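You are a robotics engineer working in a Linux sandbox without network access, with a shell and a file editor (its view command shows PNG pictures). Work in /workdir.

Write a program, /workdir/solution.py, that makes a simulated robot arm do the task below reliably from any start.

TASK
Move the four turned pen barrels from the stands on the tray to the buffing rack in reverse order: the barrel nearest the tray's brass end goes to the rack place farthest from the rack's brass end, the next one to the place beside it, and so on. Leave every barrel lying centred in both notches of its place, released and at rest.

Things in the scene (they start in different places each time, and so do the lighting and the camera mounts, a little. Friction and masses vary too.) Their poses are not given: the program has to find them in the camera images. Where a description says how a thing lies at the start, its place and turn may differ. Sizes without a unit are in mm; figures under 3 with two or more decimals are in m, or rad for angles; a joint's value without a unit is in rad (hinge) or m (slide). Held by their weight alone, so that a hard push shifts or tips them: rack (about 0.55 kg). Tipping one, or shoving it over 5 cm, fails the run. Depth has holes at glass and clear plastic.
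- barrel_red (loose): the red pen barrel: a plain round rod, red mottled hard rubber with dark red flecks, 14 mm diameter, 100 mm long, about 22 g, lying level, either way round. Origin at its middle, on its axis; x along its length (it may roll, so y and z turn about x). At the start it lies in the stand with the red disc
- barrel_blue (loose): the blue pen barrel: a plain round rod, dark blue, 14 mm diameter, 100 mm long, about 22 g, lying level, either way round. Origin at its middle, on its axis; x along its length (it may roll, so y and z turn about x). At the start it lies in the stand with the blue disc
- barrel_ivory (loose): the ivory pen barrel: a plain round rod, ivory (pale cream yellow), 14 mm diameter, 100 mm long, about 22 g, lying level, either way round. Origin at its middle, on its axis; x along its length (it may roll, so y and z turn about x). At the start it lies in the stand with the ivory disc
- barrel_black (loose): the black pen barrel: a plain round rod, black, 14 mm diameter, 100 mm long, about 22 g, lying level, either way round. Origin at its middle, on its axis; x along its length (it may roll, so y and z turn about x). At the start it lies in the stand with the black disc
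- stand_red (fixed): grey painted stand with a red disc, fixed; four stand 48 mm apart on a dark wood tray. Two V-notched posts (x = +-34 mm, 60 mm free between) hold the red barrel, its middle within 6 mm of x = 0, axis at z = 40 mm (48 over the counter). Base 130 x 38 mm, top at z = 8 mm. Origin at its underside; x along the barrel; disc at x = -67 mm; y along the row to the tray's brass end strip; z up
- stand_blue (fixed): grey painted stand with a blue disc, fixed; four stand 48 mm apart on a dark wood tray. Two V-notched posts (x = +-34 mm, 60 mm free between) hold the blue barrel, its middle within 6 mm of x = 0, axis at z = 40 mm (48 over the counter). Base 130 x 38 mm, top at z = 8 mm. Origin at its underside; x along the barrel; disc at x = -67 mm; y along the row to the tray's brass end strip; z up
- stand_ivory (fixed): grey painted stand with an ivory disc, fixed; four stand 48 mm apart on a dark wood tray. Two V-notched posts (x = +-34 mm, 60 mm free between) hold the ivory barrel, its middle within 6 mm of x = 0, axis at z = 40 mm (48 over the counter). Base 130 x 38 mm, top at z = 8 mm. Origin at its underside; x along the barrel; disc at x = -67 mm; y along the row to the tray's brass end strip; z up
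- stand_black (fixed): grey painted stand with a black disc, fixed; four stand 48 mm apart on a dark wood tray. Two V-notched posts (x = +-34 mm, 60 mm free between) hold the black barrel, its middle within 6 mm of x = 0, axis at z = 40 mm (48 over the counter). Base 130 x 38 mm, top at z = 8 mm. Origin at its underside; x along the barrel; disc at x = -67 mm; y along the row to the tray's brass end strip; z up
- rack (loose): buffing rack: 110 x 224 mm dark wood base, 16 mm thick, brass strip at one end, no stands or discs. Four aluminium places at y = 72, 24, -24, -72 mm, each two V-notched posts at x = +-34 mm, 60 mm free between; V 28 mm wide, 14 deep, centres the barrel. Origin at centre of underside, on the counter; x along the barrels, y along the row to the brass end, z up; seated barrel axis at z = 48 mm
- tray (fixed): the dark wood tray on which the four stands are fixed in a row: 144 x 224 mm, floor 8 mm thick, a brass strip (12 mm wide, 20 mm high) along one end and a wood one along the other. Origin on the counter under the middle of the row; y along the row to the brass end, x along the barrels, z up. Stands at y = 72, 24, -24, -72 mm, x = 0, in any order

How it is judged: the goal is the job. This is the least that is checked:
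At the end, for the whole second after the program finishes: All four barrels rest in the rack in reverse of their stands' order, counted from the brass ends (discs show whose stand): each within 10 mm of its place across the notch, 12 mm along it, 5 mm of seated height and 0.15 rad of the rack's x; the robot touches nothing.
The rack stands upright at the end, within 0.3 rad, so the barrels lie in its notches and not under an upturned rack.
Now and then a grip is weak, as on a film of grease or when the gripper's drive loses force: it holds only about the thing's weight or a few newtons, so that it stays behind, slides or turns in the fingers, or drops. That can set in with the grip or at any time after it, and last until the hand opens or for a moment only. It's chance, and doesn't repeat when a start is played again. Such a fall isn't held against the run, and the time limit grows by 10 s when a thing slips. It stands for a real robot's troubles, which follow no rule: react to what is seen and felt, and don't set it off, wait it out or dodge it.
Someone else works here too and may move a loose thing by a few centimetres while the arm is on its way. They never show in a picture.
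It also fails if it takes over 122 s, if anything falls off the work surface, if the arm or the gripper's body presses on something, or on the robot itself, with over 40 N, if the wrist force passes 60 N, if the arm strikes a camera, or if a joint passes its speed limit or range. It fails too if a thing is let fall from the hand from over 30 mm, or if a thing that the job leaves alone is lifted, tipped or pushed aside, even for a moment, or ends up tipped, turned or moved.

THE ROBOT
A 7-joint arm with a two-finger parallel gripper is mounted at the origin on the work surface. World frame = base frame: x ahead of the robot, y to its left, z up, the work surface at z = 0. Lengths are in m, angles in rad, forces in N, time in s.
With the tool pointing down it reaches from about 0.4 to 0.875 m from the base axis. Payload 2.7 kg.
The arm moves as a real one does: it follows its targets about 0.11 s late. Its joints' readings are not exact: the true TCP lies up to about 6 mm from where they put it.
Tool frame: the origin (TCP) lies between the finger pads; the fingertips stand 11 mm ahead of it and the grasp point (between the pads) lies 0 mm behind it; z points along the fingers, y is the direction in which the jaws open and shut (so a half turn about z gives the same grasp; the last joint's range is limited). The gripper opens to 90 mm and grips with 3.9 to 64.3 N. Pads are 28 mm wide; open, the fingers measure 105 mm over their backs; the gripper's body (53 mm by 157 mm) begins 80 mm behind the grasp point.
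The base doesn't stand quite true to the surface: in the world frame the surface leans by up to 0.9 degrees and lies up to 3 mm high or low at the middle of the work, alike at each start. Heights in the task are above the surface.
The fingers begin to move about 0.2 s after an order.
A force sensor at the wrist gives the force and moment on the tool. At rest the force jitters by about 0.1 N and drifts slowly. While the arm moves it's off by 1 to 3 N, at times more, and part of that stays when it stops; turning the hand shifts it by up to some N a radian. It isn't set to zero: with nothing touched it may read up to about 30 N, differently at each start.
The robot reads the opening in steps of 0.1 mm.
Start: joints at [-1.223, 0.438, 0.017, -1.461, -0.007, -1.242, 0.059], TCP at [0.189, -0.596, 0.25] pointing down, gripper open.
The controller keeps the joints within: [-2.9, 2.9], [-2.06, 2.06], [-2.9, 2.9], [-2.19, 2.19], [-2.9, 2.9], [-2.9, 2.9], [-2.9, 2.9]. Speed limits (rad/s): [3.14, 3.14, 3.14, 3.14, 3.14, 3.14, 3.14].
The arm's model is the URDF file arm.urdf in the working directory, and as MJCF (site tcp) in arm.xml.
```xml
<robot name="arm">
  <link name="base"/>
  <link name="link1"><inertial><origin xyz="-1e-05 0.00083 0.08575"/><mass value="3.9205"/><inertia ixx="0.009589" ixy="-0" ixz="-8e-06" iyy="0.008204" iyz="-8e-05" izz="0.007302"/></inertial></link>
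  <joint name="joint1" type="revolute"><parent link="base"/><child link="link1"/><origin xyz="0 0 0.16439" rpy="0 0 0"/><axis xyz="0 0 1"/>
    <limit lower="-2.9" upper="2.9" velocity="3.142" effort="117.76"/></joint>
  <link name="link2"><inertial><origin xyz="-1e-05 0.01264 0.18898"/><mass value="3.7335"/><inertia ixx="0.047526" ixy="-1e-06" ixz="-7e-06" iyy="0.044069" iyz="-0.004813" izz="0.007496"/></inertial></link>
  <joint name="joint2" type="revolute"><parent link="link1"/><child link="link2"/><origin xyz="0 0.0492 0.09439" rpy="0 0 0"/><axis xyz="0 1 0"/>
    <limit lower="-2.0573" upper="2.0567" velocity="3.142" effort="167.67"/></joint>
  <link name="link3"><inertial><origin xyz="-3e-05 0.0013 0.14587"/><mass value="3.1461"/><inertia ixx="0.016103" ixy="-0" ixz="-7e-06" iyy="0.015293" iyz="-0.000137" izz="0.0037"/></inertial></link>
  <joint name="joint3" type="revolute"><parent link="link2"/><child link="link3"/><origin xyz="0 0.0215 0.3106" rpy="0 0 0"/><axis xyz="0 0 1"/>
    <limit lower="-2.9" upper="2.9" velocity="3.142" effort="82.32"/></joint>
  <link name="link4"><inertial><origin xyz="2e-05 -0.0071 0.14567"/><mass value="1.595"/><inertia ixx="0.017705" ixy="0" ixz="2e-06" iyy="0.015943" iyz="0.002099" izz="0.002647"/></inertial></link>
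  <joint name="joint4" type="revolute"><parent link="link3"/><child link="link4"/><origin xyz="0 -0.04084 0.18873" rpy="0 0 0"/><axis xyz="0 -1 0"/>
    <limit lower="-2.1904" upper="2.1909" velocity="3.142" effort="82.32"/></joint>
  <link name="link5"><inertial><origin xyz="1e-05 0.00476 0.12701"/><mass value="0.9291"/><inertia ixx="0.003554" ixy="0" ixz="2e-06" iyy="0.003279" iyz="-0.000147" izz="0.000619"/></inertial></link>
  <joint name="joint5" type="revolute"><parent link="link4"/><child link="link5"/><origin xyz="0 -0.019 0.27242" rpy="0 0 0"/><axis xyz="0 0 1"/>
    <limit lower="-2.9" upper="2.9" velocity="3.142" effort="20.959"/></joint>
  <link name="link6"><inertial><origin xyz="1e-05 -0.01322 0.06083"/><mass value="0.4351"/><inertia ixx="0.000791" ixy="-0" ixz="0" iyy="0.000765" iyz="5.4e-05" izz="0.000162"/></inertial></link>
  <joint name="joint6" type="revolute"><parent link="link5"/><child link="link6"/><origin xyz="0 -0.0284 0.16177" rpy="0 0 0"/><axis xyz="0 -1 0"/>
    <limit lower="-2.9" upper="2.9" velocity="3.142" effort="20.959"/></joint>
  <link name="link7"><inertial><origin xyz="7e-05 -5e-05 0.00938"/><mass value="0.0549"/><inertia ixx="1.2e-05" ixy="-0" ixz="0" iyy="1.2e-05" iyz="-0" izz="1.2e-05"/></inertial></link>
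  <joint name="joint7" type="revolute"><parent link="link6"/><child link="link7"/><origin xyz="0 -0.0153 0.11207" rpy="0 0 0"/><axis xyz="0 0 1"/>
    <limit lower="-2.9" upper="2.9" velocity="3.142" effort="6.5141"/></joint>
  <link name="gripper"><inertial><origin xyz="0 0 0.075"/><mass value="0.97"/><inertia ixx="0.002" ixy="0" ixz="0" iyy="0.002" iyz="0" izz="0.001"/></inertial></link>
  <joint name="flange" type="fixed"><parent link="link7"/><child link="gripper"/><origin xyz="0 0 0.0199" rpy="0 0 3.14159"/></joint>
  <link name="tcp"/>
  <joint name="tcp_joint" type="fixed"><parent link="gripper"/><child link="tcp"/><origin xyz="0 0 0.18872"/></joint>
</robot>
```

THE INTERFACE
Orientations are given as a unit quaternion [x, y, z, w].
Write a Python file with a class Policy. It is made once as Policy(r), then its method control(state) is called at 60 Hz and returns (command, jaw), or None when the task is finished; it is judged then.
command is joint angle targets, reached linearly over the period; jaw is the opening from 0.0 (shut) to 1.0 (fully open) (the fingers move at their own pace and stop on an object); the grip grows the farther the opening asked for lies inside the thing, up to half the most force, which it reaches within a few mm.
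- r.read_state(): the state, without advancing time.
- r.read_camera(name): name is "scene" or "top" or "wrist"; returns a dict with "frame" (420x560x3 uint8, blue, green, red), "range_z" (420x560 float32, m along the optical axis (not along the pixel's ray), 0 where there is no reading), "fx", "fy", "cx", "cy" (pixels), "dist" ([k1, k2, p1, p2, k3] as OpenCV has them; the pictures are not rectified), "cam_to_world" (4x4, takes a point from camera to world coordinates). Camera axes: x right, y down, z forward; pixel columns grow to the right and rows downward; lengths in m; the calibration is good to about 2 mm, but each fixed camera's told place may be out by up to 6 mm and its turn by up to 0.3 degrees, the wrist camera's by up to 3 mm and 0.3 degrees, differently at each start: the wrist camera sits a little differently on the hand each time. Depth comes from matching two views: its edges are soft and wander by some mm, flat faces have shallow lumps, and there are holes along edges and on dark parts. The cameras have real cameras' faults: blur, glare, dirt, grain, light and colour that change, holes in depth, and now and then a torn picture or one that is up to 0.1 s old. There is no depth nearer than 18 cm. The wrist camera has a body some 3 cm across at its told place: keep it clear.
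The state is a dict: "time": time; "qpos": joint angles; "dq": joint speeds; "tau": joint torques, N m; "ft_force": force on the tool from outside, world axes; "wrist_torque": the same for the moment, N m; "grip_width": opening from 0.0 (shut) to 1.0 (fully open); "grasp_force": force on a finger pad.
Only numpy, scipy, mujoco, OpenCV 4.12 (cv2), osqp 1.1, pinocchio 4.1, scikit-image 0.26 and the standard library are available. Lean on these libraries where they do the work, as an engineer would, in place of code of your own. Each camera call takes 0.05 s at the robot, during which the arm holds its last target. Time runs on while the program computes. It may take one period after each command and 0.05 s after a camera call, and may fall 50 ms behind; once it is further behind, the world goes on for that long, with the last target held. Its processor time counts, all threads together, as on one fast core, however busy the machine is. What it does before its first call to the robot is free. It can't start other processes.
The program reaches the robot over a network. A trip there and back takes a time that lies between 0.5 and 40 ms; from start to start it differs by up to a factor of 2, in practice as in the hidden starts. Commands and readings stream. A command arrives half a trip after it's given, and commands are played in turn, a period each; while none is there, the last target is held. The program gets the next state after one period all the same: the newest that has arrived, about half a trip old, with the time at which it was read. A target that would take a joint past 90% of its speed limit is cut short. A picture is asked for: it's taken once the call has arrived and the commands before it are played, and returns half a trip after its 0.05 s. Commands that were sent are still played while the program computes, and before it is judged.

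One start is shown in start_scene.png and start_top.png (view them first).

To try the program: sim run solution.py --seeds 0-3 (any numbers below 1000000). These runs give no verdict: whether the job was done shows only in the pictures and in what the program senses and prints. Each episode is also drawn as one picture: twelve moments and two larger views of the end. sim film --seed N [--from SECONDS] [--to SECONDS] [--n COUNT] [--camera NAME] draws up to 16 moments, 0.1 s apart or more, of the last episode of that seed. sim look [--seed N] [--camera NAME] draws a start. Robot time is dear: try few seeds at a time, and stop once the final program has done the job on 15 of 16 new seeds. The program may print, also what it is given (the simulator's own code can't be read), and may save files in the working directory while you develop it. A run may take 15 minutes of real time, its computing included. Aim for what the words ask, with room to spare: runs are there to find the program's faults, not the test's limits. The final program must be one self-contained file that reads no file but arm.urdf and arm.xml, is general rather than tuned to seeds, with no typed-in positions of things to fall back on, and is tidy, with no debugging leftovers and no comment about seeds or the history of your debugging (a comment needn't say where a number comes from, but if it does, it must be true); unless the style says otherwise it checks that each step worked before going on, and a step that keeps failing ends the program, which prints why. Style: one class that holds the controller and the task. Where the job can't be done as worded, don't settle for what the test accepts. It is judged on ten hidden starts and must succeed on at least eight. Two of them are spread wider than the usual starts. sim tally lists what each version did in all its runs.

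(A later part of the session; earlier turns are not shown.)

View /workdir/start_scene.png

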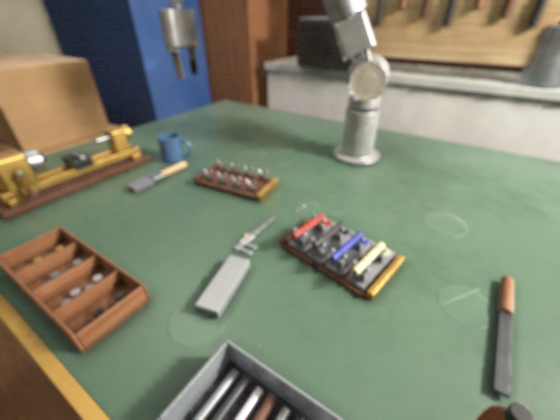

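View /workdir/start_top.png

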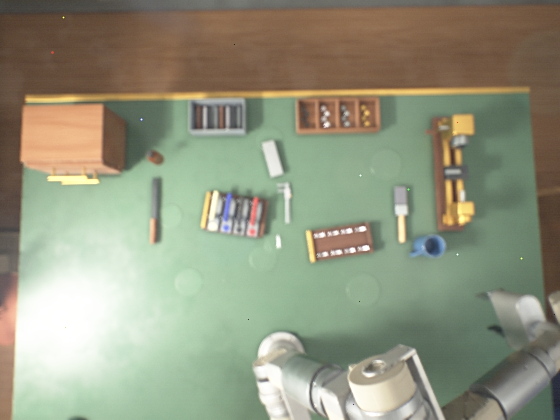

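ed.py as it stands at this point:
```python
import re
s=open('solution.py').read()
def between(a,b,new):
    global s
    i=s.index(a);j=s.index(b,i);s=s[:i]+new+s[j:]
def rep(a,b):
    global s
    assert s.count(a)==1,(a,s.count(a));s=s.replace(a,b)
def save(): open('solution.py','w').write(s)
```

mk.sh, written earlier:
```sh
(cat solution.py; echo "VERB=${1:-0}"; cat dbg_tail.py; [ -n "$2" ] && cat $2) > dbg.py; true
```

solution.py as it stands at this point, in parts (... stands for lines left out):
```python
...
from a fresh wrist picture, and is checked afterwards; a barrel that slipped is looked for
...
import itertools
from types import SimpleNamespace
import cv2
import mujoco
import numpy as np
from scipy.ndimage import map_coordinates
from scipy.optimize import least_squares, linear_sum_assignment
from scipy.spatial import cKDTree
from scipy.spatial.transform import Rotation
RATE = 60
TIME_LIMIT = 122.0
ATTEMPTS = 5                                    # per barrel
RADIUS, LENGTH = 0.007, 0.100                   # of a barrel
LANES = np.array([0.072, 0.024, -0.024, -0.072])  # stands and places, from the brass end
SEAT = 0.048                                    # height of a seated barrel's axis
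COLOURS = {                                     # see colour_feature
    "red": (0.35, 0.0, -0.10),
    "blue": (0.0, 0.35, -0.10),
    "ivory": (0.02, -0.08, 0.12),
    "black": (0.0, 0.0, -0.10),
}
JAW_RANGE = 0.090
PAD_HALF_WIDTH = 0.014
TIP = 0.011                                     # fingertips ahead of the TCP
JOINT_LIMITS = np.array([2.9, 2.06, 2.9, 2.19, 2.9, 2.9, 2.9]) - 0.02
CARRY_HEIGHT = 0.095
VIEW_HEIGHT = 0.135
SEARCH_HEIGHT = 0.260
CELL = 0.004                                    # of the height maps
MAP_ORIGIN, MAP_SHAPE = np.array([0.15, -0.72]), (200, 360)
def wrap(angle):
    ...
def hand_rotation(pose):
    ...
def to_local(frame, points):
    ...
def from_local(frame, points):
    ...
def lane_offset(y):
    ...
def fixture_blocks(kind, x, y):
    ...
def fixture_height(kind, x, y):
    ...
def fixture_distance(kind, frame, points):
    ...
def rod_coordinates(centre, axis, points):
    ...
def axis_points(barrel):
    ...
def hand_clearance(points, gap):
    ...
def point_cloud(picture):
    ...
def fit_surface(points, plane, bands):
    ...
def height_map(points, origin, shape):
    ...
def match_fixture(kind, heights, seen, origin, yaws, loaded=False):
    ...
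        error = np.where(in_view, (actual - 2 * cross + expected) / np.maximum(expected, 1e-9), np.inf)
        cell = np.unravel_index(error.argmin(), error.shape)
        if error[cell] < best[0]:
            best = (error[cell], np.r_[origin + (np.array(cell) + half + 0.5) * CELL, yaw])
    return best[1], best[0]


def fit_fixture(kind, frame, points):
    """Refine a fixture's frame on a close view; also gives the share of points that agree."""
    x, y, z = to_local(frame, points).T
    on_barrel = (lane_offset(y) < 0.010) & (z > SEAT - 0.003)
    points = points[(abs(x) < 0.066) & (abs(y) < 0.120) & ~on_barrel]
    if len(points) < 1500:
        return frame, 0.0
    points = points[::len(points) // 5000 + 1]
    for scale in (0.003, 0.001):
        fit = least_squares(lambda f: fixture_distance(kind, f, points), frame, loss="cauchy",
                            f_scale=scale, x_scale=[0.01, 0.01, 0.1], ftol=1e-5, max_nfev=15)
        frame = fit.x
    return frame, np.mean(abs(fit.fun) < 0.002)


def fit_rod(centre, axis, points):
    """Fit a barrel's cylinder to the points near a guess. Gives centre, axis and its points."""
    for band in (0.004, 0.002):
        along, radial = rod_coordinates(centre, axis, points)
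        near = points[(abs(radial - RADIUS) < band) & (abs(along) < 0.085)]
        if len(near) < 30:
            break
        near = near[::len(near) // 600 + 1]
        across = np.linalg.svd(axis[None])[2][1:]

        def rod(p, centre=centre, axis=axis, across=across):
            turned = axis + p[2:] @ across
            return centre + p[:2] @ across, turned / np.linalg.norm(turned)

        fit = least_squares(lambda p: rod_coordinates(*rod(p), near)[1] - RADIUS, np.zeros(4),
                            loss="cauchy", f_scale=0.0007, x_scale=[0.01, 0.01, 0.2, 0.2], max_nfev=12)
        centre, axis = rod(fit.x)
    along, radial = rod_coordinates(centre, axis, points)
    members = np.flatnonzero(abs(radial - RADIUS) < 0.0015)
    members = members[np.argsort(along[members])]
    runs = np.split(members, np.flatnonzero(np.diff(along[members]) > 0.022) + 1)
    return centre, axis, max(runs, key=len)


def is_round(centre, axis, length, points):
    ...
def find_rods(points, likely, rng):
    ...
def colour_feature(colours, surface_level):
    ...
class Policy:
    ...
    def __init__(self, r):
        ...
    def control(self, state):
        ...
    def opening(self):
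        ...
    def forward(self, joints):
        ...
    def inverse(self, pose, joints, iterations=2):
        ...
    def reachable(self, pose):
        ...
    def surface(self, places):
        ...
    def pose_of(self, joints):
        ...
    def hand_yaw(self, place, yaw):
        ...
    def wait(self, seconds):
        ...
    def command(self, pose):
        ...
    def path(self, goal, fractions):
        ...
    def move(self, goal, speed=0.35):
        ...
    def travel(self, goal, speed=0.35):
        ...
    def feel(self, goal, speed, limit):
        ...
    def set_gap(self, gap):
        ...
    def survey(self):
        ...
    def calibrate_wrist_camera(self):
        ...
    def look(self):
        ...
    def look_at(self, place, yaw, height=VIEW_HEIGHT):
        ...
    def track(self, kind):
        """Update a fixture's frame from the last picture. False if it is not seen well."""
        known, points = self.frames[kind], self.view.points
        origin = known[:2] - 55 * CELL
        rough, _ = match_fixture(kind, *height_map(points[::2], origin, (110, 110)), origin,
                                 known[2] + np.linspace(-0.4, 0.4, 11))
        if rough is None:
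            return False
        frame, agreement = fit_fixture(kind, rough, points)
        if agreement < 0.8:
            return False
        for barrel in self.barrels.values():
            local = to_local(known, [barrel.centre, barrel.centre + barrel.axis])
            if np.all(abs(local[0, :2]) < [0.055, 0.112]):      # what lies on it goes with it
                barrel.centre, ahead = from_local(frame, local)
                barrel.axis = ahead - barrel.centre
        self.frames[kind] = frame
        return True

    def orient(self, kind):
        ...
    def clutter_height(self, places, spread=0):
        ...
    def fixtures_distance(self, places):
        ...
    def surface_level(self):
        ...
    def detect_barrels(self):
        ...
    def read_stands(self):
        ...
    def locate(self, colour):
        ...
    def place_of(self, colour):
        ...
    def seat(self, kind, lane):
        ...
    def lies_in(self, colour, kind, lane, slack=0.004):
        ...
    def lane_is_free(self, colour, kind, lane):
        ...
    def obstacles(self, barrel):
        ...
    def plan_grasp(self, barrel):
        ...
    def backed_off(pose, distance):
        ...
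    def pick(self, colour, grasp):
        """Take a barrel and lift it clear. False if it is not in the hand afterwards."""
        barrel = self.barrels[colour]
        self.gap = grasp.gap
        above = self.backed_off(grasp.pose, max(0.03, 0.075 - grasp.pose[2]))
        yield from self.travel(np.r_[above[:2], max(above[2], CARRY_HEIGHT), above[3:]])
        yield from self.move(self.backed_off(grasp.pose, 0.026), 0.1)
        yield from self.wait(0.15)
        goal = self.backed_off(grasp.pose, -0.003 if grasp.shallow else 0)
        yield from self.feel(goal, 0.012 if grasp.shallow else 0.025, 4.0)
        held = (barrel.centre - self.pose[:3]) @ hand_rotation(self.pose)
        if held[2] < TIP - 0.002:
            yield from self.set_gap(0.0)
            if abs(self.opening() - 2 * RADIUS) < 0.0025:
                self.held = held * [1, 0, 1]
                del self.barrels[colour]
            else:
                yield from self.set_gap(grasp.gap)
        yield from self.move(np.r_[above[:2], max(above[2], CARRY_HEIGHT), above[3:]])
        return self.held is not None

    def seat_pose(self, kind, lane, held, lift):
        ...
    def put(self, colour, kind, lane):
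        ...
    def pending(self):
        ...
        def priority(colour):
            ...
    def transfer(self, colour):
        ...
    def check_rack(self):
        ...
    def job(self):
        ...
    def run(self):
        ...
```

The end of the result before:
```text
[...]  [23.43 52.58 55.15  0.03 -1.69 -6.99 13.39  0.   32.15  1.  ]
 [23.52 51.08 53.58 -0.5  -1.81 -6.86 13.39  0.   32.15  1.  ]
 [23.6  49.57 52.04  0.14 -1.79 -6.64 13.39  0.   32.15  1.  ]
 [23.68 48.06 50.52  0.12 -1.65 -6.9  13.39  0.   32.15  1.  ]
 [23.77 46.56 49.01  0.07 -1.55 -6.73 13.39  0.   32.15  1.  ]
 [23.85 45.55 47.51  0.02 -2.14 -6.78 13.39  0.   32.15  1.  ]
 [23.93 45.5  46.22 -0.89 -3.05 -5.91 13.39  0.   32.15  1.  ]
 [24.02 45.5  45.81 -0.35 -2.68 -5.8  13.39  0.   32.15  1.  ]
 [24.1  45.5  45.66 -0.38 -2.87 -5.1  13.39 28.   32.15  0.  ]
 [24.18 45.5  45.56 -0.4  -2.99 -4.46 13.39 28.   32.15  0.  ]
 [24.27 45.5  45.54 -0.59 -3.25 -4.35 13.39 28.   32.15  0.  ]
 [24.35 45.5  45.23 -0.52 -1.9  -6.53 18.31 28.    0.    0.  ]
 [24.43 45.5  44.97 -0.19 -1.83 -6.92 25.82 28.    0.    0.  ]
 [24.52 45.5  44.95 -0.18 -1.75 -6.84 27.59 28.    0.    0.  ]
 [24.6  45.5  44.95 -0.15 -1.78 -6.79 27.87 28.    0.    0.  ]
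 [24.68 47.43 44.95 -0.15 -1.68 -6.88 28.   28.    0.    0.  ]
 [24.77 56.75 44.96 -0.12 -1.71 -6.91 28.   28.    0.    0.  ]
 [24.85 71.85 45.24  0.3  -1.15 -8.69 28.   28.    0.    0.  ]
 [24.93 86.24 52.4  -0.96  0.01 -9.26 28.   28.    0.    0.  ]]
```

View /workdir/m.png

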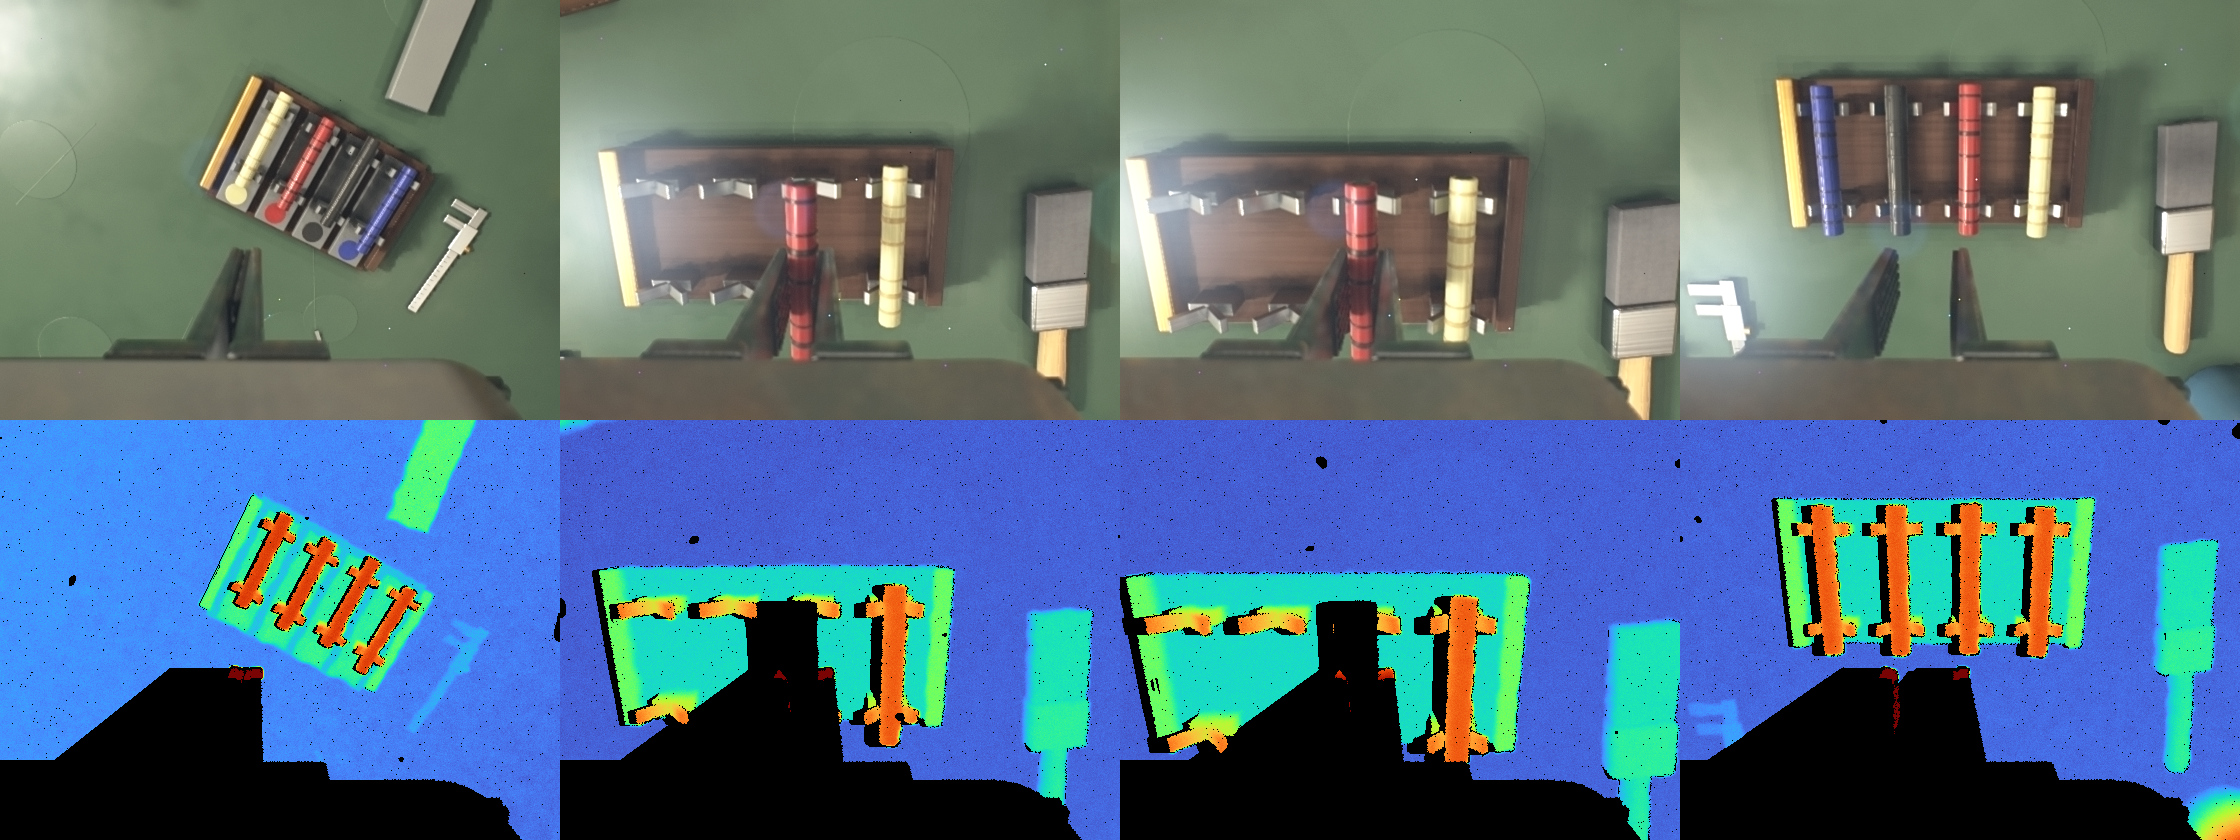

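```bash
cd /workdir; cat > e2.py <<'E'
from ed import *
between('def fit_fixture','def fit_rod','''def fit_fixture(kind, frame, points):
    """Refine a fixture's frame on a close view. None unless the view bears the fit out."""
    x, y, z = to_local(frame, points).T
    on_barrel = (lane_offset(y) < 0.010) & (z > SEAT - 0.003)
    points = points[(abs(x) < 0.066) & (abs(y) < 0.120) & ~on_barrel]
    if len(points) < 1500:
        return None
    points = points[::len(points) // 6000 + 1]
    for scale in (0.003, 0.001):
        fit = least_squares(lambda f: fixture_distance(kind, f, points), frame, loss="cauchy",
                            f_scale=scale, x_scale=[0.01, 0.01, 0.1], ftol=1e-5, max_nfev=15)
        frame = fit.x
    agrees = abs(fit.fun) < 0.002
    x, y, _ = to_local(frame, points[agrees & (points[:, 2] > 0.036)]).T
    per_post = np.histogram2d(x, y, (2, 4), ((-0.05, 0.05), (-0.096, 0.096)))[0]
    return frame if agrees.mean() > 0.8 and np.sum(per_post >= 3) >= 3 else None


''')
rep('''        if rough is None:
            return False
        frame, agreement = fit_fixture(kind, rough, points)
        if agreement < 0.8:
            return False
''','''        frame = None if rough is None else fit_fixture(kind, rough, points)
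        if frame is None:
            return False
''')
rep('''                yield from self.set_gap(grasp.gap)
        yield from self.move(np.r_[above[:2], max(above[2], CARRY_HEIGHT), above[3:]])
''','''                yield from self.set_gap(grasp.gap)
        yield from self.move(np.r_[above[:2], max(above[2], CARRY_HEIGHT), above[3:]], 0.07)
''')
save()
E
python3 e2.py
cat > drop.py <<'E'
_B2=Policy
class Policy(_B2):
    """forces drops: n-th carry is dropped at a fraction of the way"""
    def __init__(s,r): super().__init__(r);s.n=0;s.dropf=None;s.open_until=0;s.R=np.random.default_rng(int(_t.time()*1e3)%100000+os.getpid())
    def put(s,c,k,l):
        s.n+=1
        if s.n in DROPS: s.dropf=(s.pose[:2].copy(),s.seat(k,l)[:2],s.R.uniform(*FR))
        return (yield from super().put(c,k,l))
    def control(s,st):
        o=super().control(st)
        if o is None: return o
        if s.dropf is not None:
            a,b,f=s.dropf
            if (s.pose[:2]-a)@(b-a)/((b-a)@(b-a))>f:
                s.dropf=None;s.open_until=st['time']+.3;s.P('DROP %.2f'%f)
        return (o[0],.0165/.09) if st['time']<s.open_until else o
DROPS=(1,4);FR=(0.02,.6)
E
sh mk.sh 0 drop.py; time sim run dbg.py --seeds 3-6
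```

```text
seed 3: ran (87.42 s, 4.22 s of it while the program computed)
  peaks (forces smoothed over 0.04 s; joint_speed as a share of its limit): {'wrist_N': 32.84, 'joint_speed': 0.48}; upsets: ['rack was moved 25 mm at 2.9 s']
  printed:
    4.2 track rack True [-11.3  21.   13.7] pic 4
    6.7 transfer ivory
    14.1 DROP 0.55
    16 s: the ivory barrel is not in the hand; looking for it
    15.9 transfer ivory
    17.2 det pic 7 {'ivory'} [('ivory', np.False_, 'T', array([313.8, 623. ,   6.7]), 'R', array([115.1,  58. ,   6.7]), array([ 9.7, -2.2,  0. ]))]
    18.7 det pic 8 {'ivory'} [('ivory', np.True_, 'T', array([317.5, 622.8,   6.7]), 'R', array([117.7,  58.4,   6.7]), array([ 9.8, -2.1,  0. ]))]
    18.7 grasp (array([683.7, 364.5,  12.2]), array([-12.4,  -0.2,   0. ]), 0.036, True, np.float64(3.0))
    23.4 feel True [ 0.4 -0.7  2. ] 
    31.8 transfer blue
    46.7 transfer black
    53.7 DROP 0.09
    56 s: the black barrel is not in the hand; looking for it
    55.7 transfer black
    57.4 track rack False [0. 0. 0.] pic 17
    57.4 det pic 17 {'red', 'black'} [('black', np.True_, 'T', array([107.4, 189.1,   6.4]), 'R', array([  16.4, -414. ,    6.4]), array([-10. ,   0.1,  -0. ]))]
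    58.9 det pic 18 {'red', 'black'} [('black', np.True_, 'T', array([106.9, 189. ,   6.6]), 'R', array([  15.9, -414.2,    6.6]), array([-10. ,   0.1,  -0. ]))]
    58.9 grasp (array([491.3, -77.6,  12.1]), array([-0.3, -0.1,  0. ]), 0.036, True, np.float64(3.0))
    63.1 feel True [ 0.  -0.   1.8] 
    69.9 feel True [-0.  -0.2  1.5] held
    71.8 transfer red
    83.5 feel True [ 0.  -0.9  0.6] held
    86 s: all four barrels seen in their places
    data/run_39289.pkl camerr [0.3 0.8 0. ] {'red': np.int64(0), 'black': np.int64(1), 'blue': np.int64(2), 'ivory': np.int64(3)}
      END ivory [-0.2 -0.2 -0. ]  END blue [ 0.9 -0.2 -0.1]  END black [-0.3 -0.5 -0.2]  END red [ 0.6 -0.4 -0.5]
seed 4: ran (71.26 s, 6.07 s of it while the program computed)
  peaks (forces smoothed over 0.04 s; joint_speed as a share of its limit): {'wrist_N': 1.94, 'joint_speed': 0.36}
  printed:
    3.5 track rack True [ 0.8 -8.2 29.9] pic 4
    5.5 track tray True [ 2.9 -4.4 11.6] pic 5
    5.5 transfer red
    11.2 DROP 0.02
    13 s: the red barrel is not in the hand; looking for it
    13.2 transfer red
    14.8 det pic 7 {'blue', 'ivory', 'black', 'red'} [('red', np.True_, 'T', array([ 23.4, -48.4,  20.2]), 'R', array([-109.1, -370.2,   20.2]), array([10. ,  0.1, -0.1]))]
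    16.3 det pic 8 {'ivory', 'black', 'red'} [('red', np.True_, 'T', array([ 23. , -48.4,  20.5]), 'R', array([-109.1, -370.3,   20.5]), array([10. ,  0.1, -0. ]))]
    16.3 grasp None
    16.3 transfer blue
    17.4 det pic 9 {'blue', 'ivory', 'black', 'red'} [('red', np.True_, 'T', array([ 22.8, -48.1,  20.5]), 'R', array([-108.7, -369.9,   20.5]), array([-10. ,  -0.2,   0. ]))]
    28.3 transfer red
    30.3 det pic 13 {'ivory', 'black', 'red'} [('red', np.True_, 'T', array([ 22.9, -48.5,  20.4]), 'R', array([-111.7, -369.7,   20.4]), array([-10. ,  -0.2,   0. ]))]
    30.3 grasp None
    30.3 transfer black
    31.6 det pic 14 {'ivory', 'black', 'red'} [('red', np.True_, 'T', array([ 22.7, -48.2,  20.5]), 'R', array([-110.9, -369.5,   20.5]), array([-10. ,  -0.1,  -0. ]))]
    42.1 transfer red
    44.0 det pic 18 {'ivory', 'red'} [('red', np.True_, 'T', array([ 23.2, -48.6,  20.5]), 'R', array([-111.3, -369.8,   20.5]), array([-10. ,  -0.1,  -0. ]))]
    44.0 grasp None
    44.0 transfer ivory
    45.5 det pic 19 {'ivory', 'red'} [('red', np.True_, 'T', array([ 22.5, -47.9,  20.5]), 'R', array([-110.9, -369.5,   20.5]), array([10. ,  0.1,  0. ]))]
    49.8 DROP 0.15
    50 s: the ivory barrel is not in the hand; looking for it
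    50.5 transfer red
    52.1 det pic 20 {'red'} [('red', np.True_, 'T', array([ 22.9, -48.8,  20.4]), 'R', array([-111.6, -370.1,   20.4]), array([-10. ,  -0.2,   0. ]))]
    52.1 grasp None
    52.1 transfer ivory
    54.0 det pic 21 {'blue', 'black', 'red'} [('red', np.True_, 'T', array([ 25.4, -49.5,  20.2]), 'R', array([-106.7, -371. ,   20.2]), array([10.,  0., -0.]))]
    55.4 det pic 22 {'blue', 'red'} [('red', np.True_, 'T', array([ 23.9, -49.8,  20.3]), 'R', array([-110. , -370.7,   20.3]), array([-10. ,  -0.1,   0.1]))]
    57.1 det pic 23 {'ivory', 'red'} [('ivory', np.True_, 'T', array([ 99.3, 196.6,   6.8]), 'R', array([ -55.8, -119.7,    6.8]), array([-9.9,  1.1,  0. ])), ('red', np.True_, 'T', array([ 25.9, -47.9,  20.3]), 'R', array([-102.4, -370.7,   20.3]), array([10.,  0.,  0.]))]
    60.3 det pic 25 {'ivory'} [('ivory', np.False_, 'T', array([ 60. , 202.5,   6.1]), 'R', array([ -99.1, -115.9,    6.1]), array([ 9.9, -1.6,  0.3]))]
    63.8 track rack False [0. 0. 0.] pic 27
    63.8 det pic 27 {'red'} [('red', np.True_, 'T', array([ 23.5, -47.7,  20.4]), 'R', array([-112.3, -369.1,   20.4]), array([10. ,  0.1,  0. ]))]
    69.3 track rack False [0. 0. 0.] pic 29
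    69 s: stopped: cannot find the ivory barrel
    data/run_47041.pkl camerr [ 1.4 -0.1  0. ] {'ivory': np.int64(0), 'black': np.int64(1), 'blue': np.int64(2), 'red': np.int64(3)}
      END blue [-2.5  0.1 -0.4]  END black [ 1.5 -0.3 -0.1]  END red [-118.2 -438.7  -27.6]
seed 5: ran (89.63 s, 4.34 s of it while the program computed)
  peaks (forces smoothed over 0.04 s; joint_speed as a share of its limit): {'wrist_N': 13.0, 'joint_speed': 0.45}
  printed:
    6.1 transfer red
    12.5 DROP 0.29
    14 s: the red barrel is not in the hand; looking for it
    14.3 transfer red
    15.7 det pic 7 {'ivory', 'red', 'black'} [('red', np.True_, 'T', array([109.4, 215.4,   6.5]), 'R', array([  98.6, -239.6,    6.5]), array([ 6.8, -7.3,  0.1]))]
    17.4 det pic 8 {'ivory', 'red'} [('red', np.True_, 'T', array([110.7, 214.4,   6.6]), 'R', array([ 100. , -240.4,    6.6]), array([ 6.8, -7.3,  0. ]))]
    17.4 grasp (array([614.3, -27.5,  12.1]), array([-46.9,  -0.1,   0. ]), 0.02, True, np.float64(2.8))
    21.5 feel True [0.  0.  4.7] 
    29.6 transfer blue
    43.1 transfer black
    50.1 DROP 0.48
    51 s: the black barrel is not in the hand; looking for it
    51.1 transfer black
    52.3 det pic 17 {'ivory', 'red', 'black', 'blue'} [('black', np.True_, 'T', array([ 73.5, 340.9,   6.6]), 'R', array([  46. , -119.8,    6.6]), array([-9.8,  1.9,  0.1]))]
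    53.6 det pic 18 {'black', 'blue'} [('black', np.True_, 'T', array([ 73. , 341.1,   6.7]), 'R', array([  47.9, -119.7,    6.7]), array([-9.8,  2.1,  0. ]))]
    53.6 grasp (array([617.4,  97.2,  12.2]), array([-12.4,   0.1,   0. ]), 0.02, True, np.float64(1.2))
    57.8 feel True [ 0.  -0.   4.8] 
    65.1 det pic 21 {'red', 'black', 'blue'} [('black', np.True_, 'T', array([ 24. , 446.9,  47.8]), 'R', array([-12.2, -23.9,  47.8]), array([ 9.6, -2.7,  0. ]))]
    65.1 transfer black
    65.9 det pic 22 {'red', 'black', 'blue'} [('black', np.True_, 'T', array([ 24.2, 446.7,  47.9]), 'R', array([-12.5, -24.4,  47.9]), array([-9.6,  2.7, -0. ]))]
    65.9 grasp (array([566.6, 211.2,  45.9]), array([-15.5,  -0. ,   0. ]), 0.036, False, 3.8)
    75.2 transfer ivory
    85.8 feel True [-0.1 -0.1  1.3] held
    88 s: all four barrels seen in their places
    data/run_47833.pkl camerr [1.9 0.7 0. ] {'ivory': np.int64(0), 'black': np.int64(1), 'blue': np.int64(2), 'red': np.int64(3)}
      END red [ 0.4  0.  -0.2]  END blue [ 0.  -0.4 -0.2]  END black [ 0.6 -0.4 -0.2]  END ivory [ 0.6 -0.5  0. ]
seed 6: ran (78.83 s, 6.47 s of it while the program computed)
  peaks (forces smoothed over 0.04 s; joint_speed as a share of its limit): {'wrist_N': 3.14, 'joint_speed': 0.28}
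  printed:
    4.7 track tray True [  3.9  -4.1 -52. ] pic 5
    4.7 transfer blue
    10.7 DROP 0.33
    12 s: the blue barrel is not in the hand; looking for it
    11.9 transfer blue
    14.6 det pic 8 {'black', 'blue'} [('blue', np.True_, 'T', array([  97.7, -151.7,    6.7]), 'R', array([  0.7, 118.7,   6.7]), array([ 9.7, -2.3, -0. ]))]
    16.1 det pic 9 {'blue'} [('blue', np.True_, 'T', array([  96.2, -150.7,    6.9]), 'R', array([ -0.7, 119. ,   6.9]), array([ 9.8, -2.1, -0. ]))]
    16.1 grasp None
    16.1 transfer black
    28.3 transfer blue
    29.6 det pic 14 {'black', 'blue'} [('blue', np.True_, 'T', array([  95.6, -149.8,    6.9]), 'R', array([ -0.8, 119. ,   6.9]), array([-9.8,  2.1,  0. ]))]
    29.6 grasp None
    29.6 transfer red
    39.7 feel True [0.1 0.6 1.1] held
    41.6 transfer blue
    42.9 det pic 19 {'black', 'red', 'blue'} [('blue', np.True_, 'T', array([  95.4, -149.7,    6.8]), 'R', array([ -0.9, 119.2,   6.8]), array([ 9.8, -2.1, -0. ]))]
    42.9 grasp None
    42.9 transfer ivory
    48.7 DROP 0.12
    49 s: the ivory barrel is not in the hand; looking for it
    49.3 transfer blue
    50.3 det pic 21 {'ivory', 'black', 'red', 'blue'} [('ivory', np.False_, 'T', array([  62.3, -117.7,    6.7]), 'R', array([-32.6, 152.3,   6.7]), array([ 9.9, -1.2, -0. ])), ('blue', np.True_, 'T', array([  95.9, -150. ,    6.8]), 'R', array([ -0.4, 118.7,   6.8]), array([-9.8,  2.1,  0. ]))]
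    50.3 grasp None
    50.3 transfer ivory
    51.4 det pic 22 {'ivory', 'black', 'red', 'blue'} [('ivory', np.True_, 'T', array([  57.7, -118.3,    6.7]), 'R', array([-39.9, 151.4,   6.7]), array([ 9.9, -1.2, -0. ])), ('blue', np.True_, 'T', array([  96.1, -149.5,    6.9]), 'R', array([ -2.5, 118.9,   6.9]), array([-9.8,  2.1, -0. ]))]
    51.4 grasp (array([632.3,  36.8,  12.1]), array([-7.1,  0.2,  0. ]), 0.026, True, np.float64(2.2))
    61.3 feel True [-0.  -0.5  1.1] held
    63.3 det pic 25 {'ivory', 'black', 'red'} [('ivory', np.True_, 'T', array([  85.8, -198.1,   47.8]), 'R', array([-12.6,  71.9,  47.8]), array([ 9.7, -2.2, -0. ]))]
    63.3 transfer blue
    64.6 det pic 26 {'ivory', 'black', 'red', 'blue'} [('ivory', np.True_, 'T', array([  86.3, -197.4,   47.7]), 'R', array([-11.9,  71.9,  47.7]), array([-9.8,  2.1, -0. ])), ('blue', np.True_, 'T', array([  96. , -149.6,    6.8]), 'R', array([ -0. , 119.2,   6.8]), array([-9.8,  2.1,  0. ]))]
    64.6 grasp None
    64.6 transfer ivory
    66.0 det pic 27 {'ivory', 'black', 'red', 'blue'} [('ivory', np.True_, 'T', array([  86.1, -197.5,   47.7]), 'R', array([-12.2,  71.9,  47.7]), array([ 9.8, -2.1,  0. ])), ('blue', np.True_, 'T', array([  96.1, -149.9,    6.9]), 'R', array([ -0.1, 119. ,   6.9]), array([-9.8,  2.1, -0. ]))]
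    66.0 grasp (array([615.4, -44.4,  45.7]), array([-12.2,  -0.1,   0. ]), 0.036, False, np.float64(3.9))
    73.5 feel True [0.3 1.1 1.9] held
    75.6 transfer blue
    76.9 det pic 31 {'ivory', 'black', 'red', 'blue'} [('blue', np.True_, 'T', array([  95.5, -147.8,    6.8]), 'R', array([  3.4, 119.8,   6.8]), array([-9.8,  2.1,  0. ]))]
    76.9 grasp None
    77 s: stopped: no room to move the barrels still to do: blue
    data/run_58304.pkl camerr [0.4 1.1 0. ] {'blue': np.int64(0), 'black': np.int64(1), 'red': np.int64(2), 'ivory': np.int64(3)}
      END black [ 0.8 -0.4 -0.1]  END red [ 1.  -0.2 -0.3]  END ivory [ 0.9 -0.2 -0.2]  END blue [  3.4 191.8 -41.2]
seed 3 drawn, picture: /workdir/pics/film_17_3.png
seed 4 drawn, picture: /workdir/pics/film_17_4.png
seed 5 drawn, picture: /workdir/pics/film_17_5.png
seed 6 drawn, picture: /workdir/pics/film_17_6.png
4 run

real	3m12.513s
user	0m0.032s
sys	0m0.008s
```

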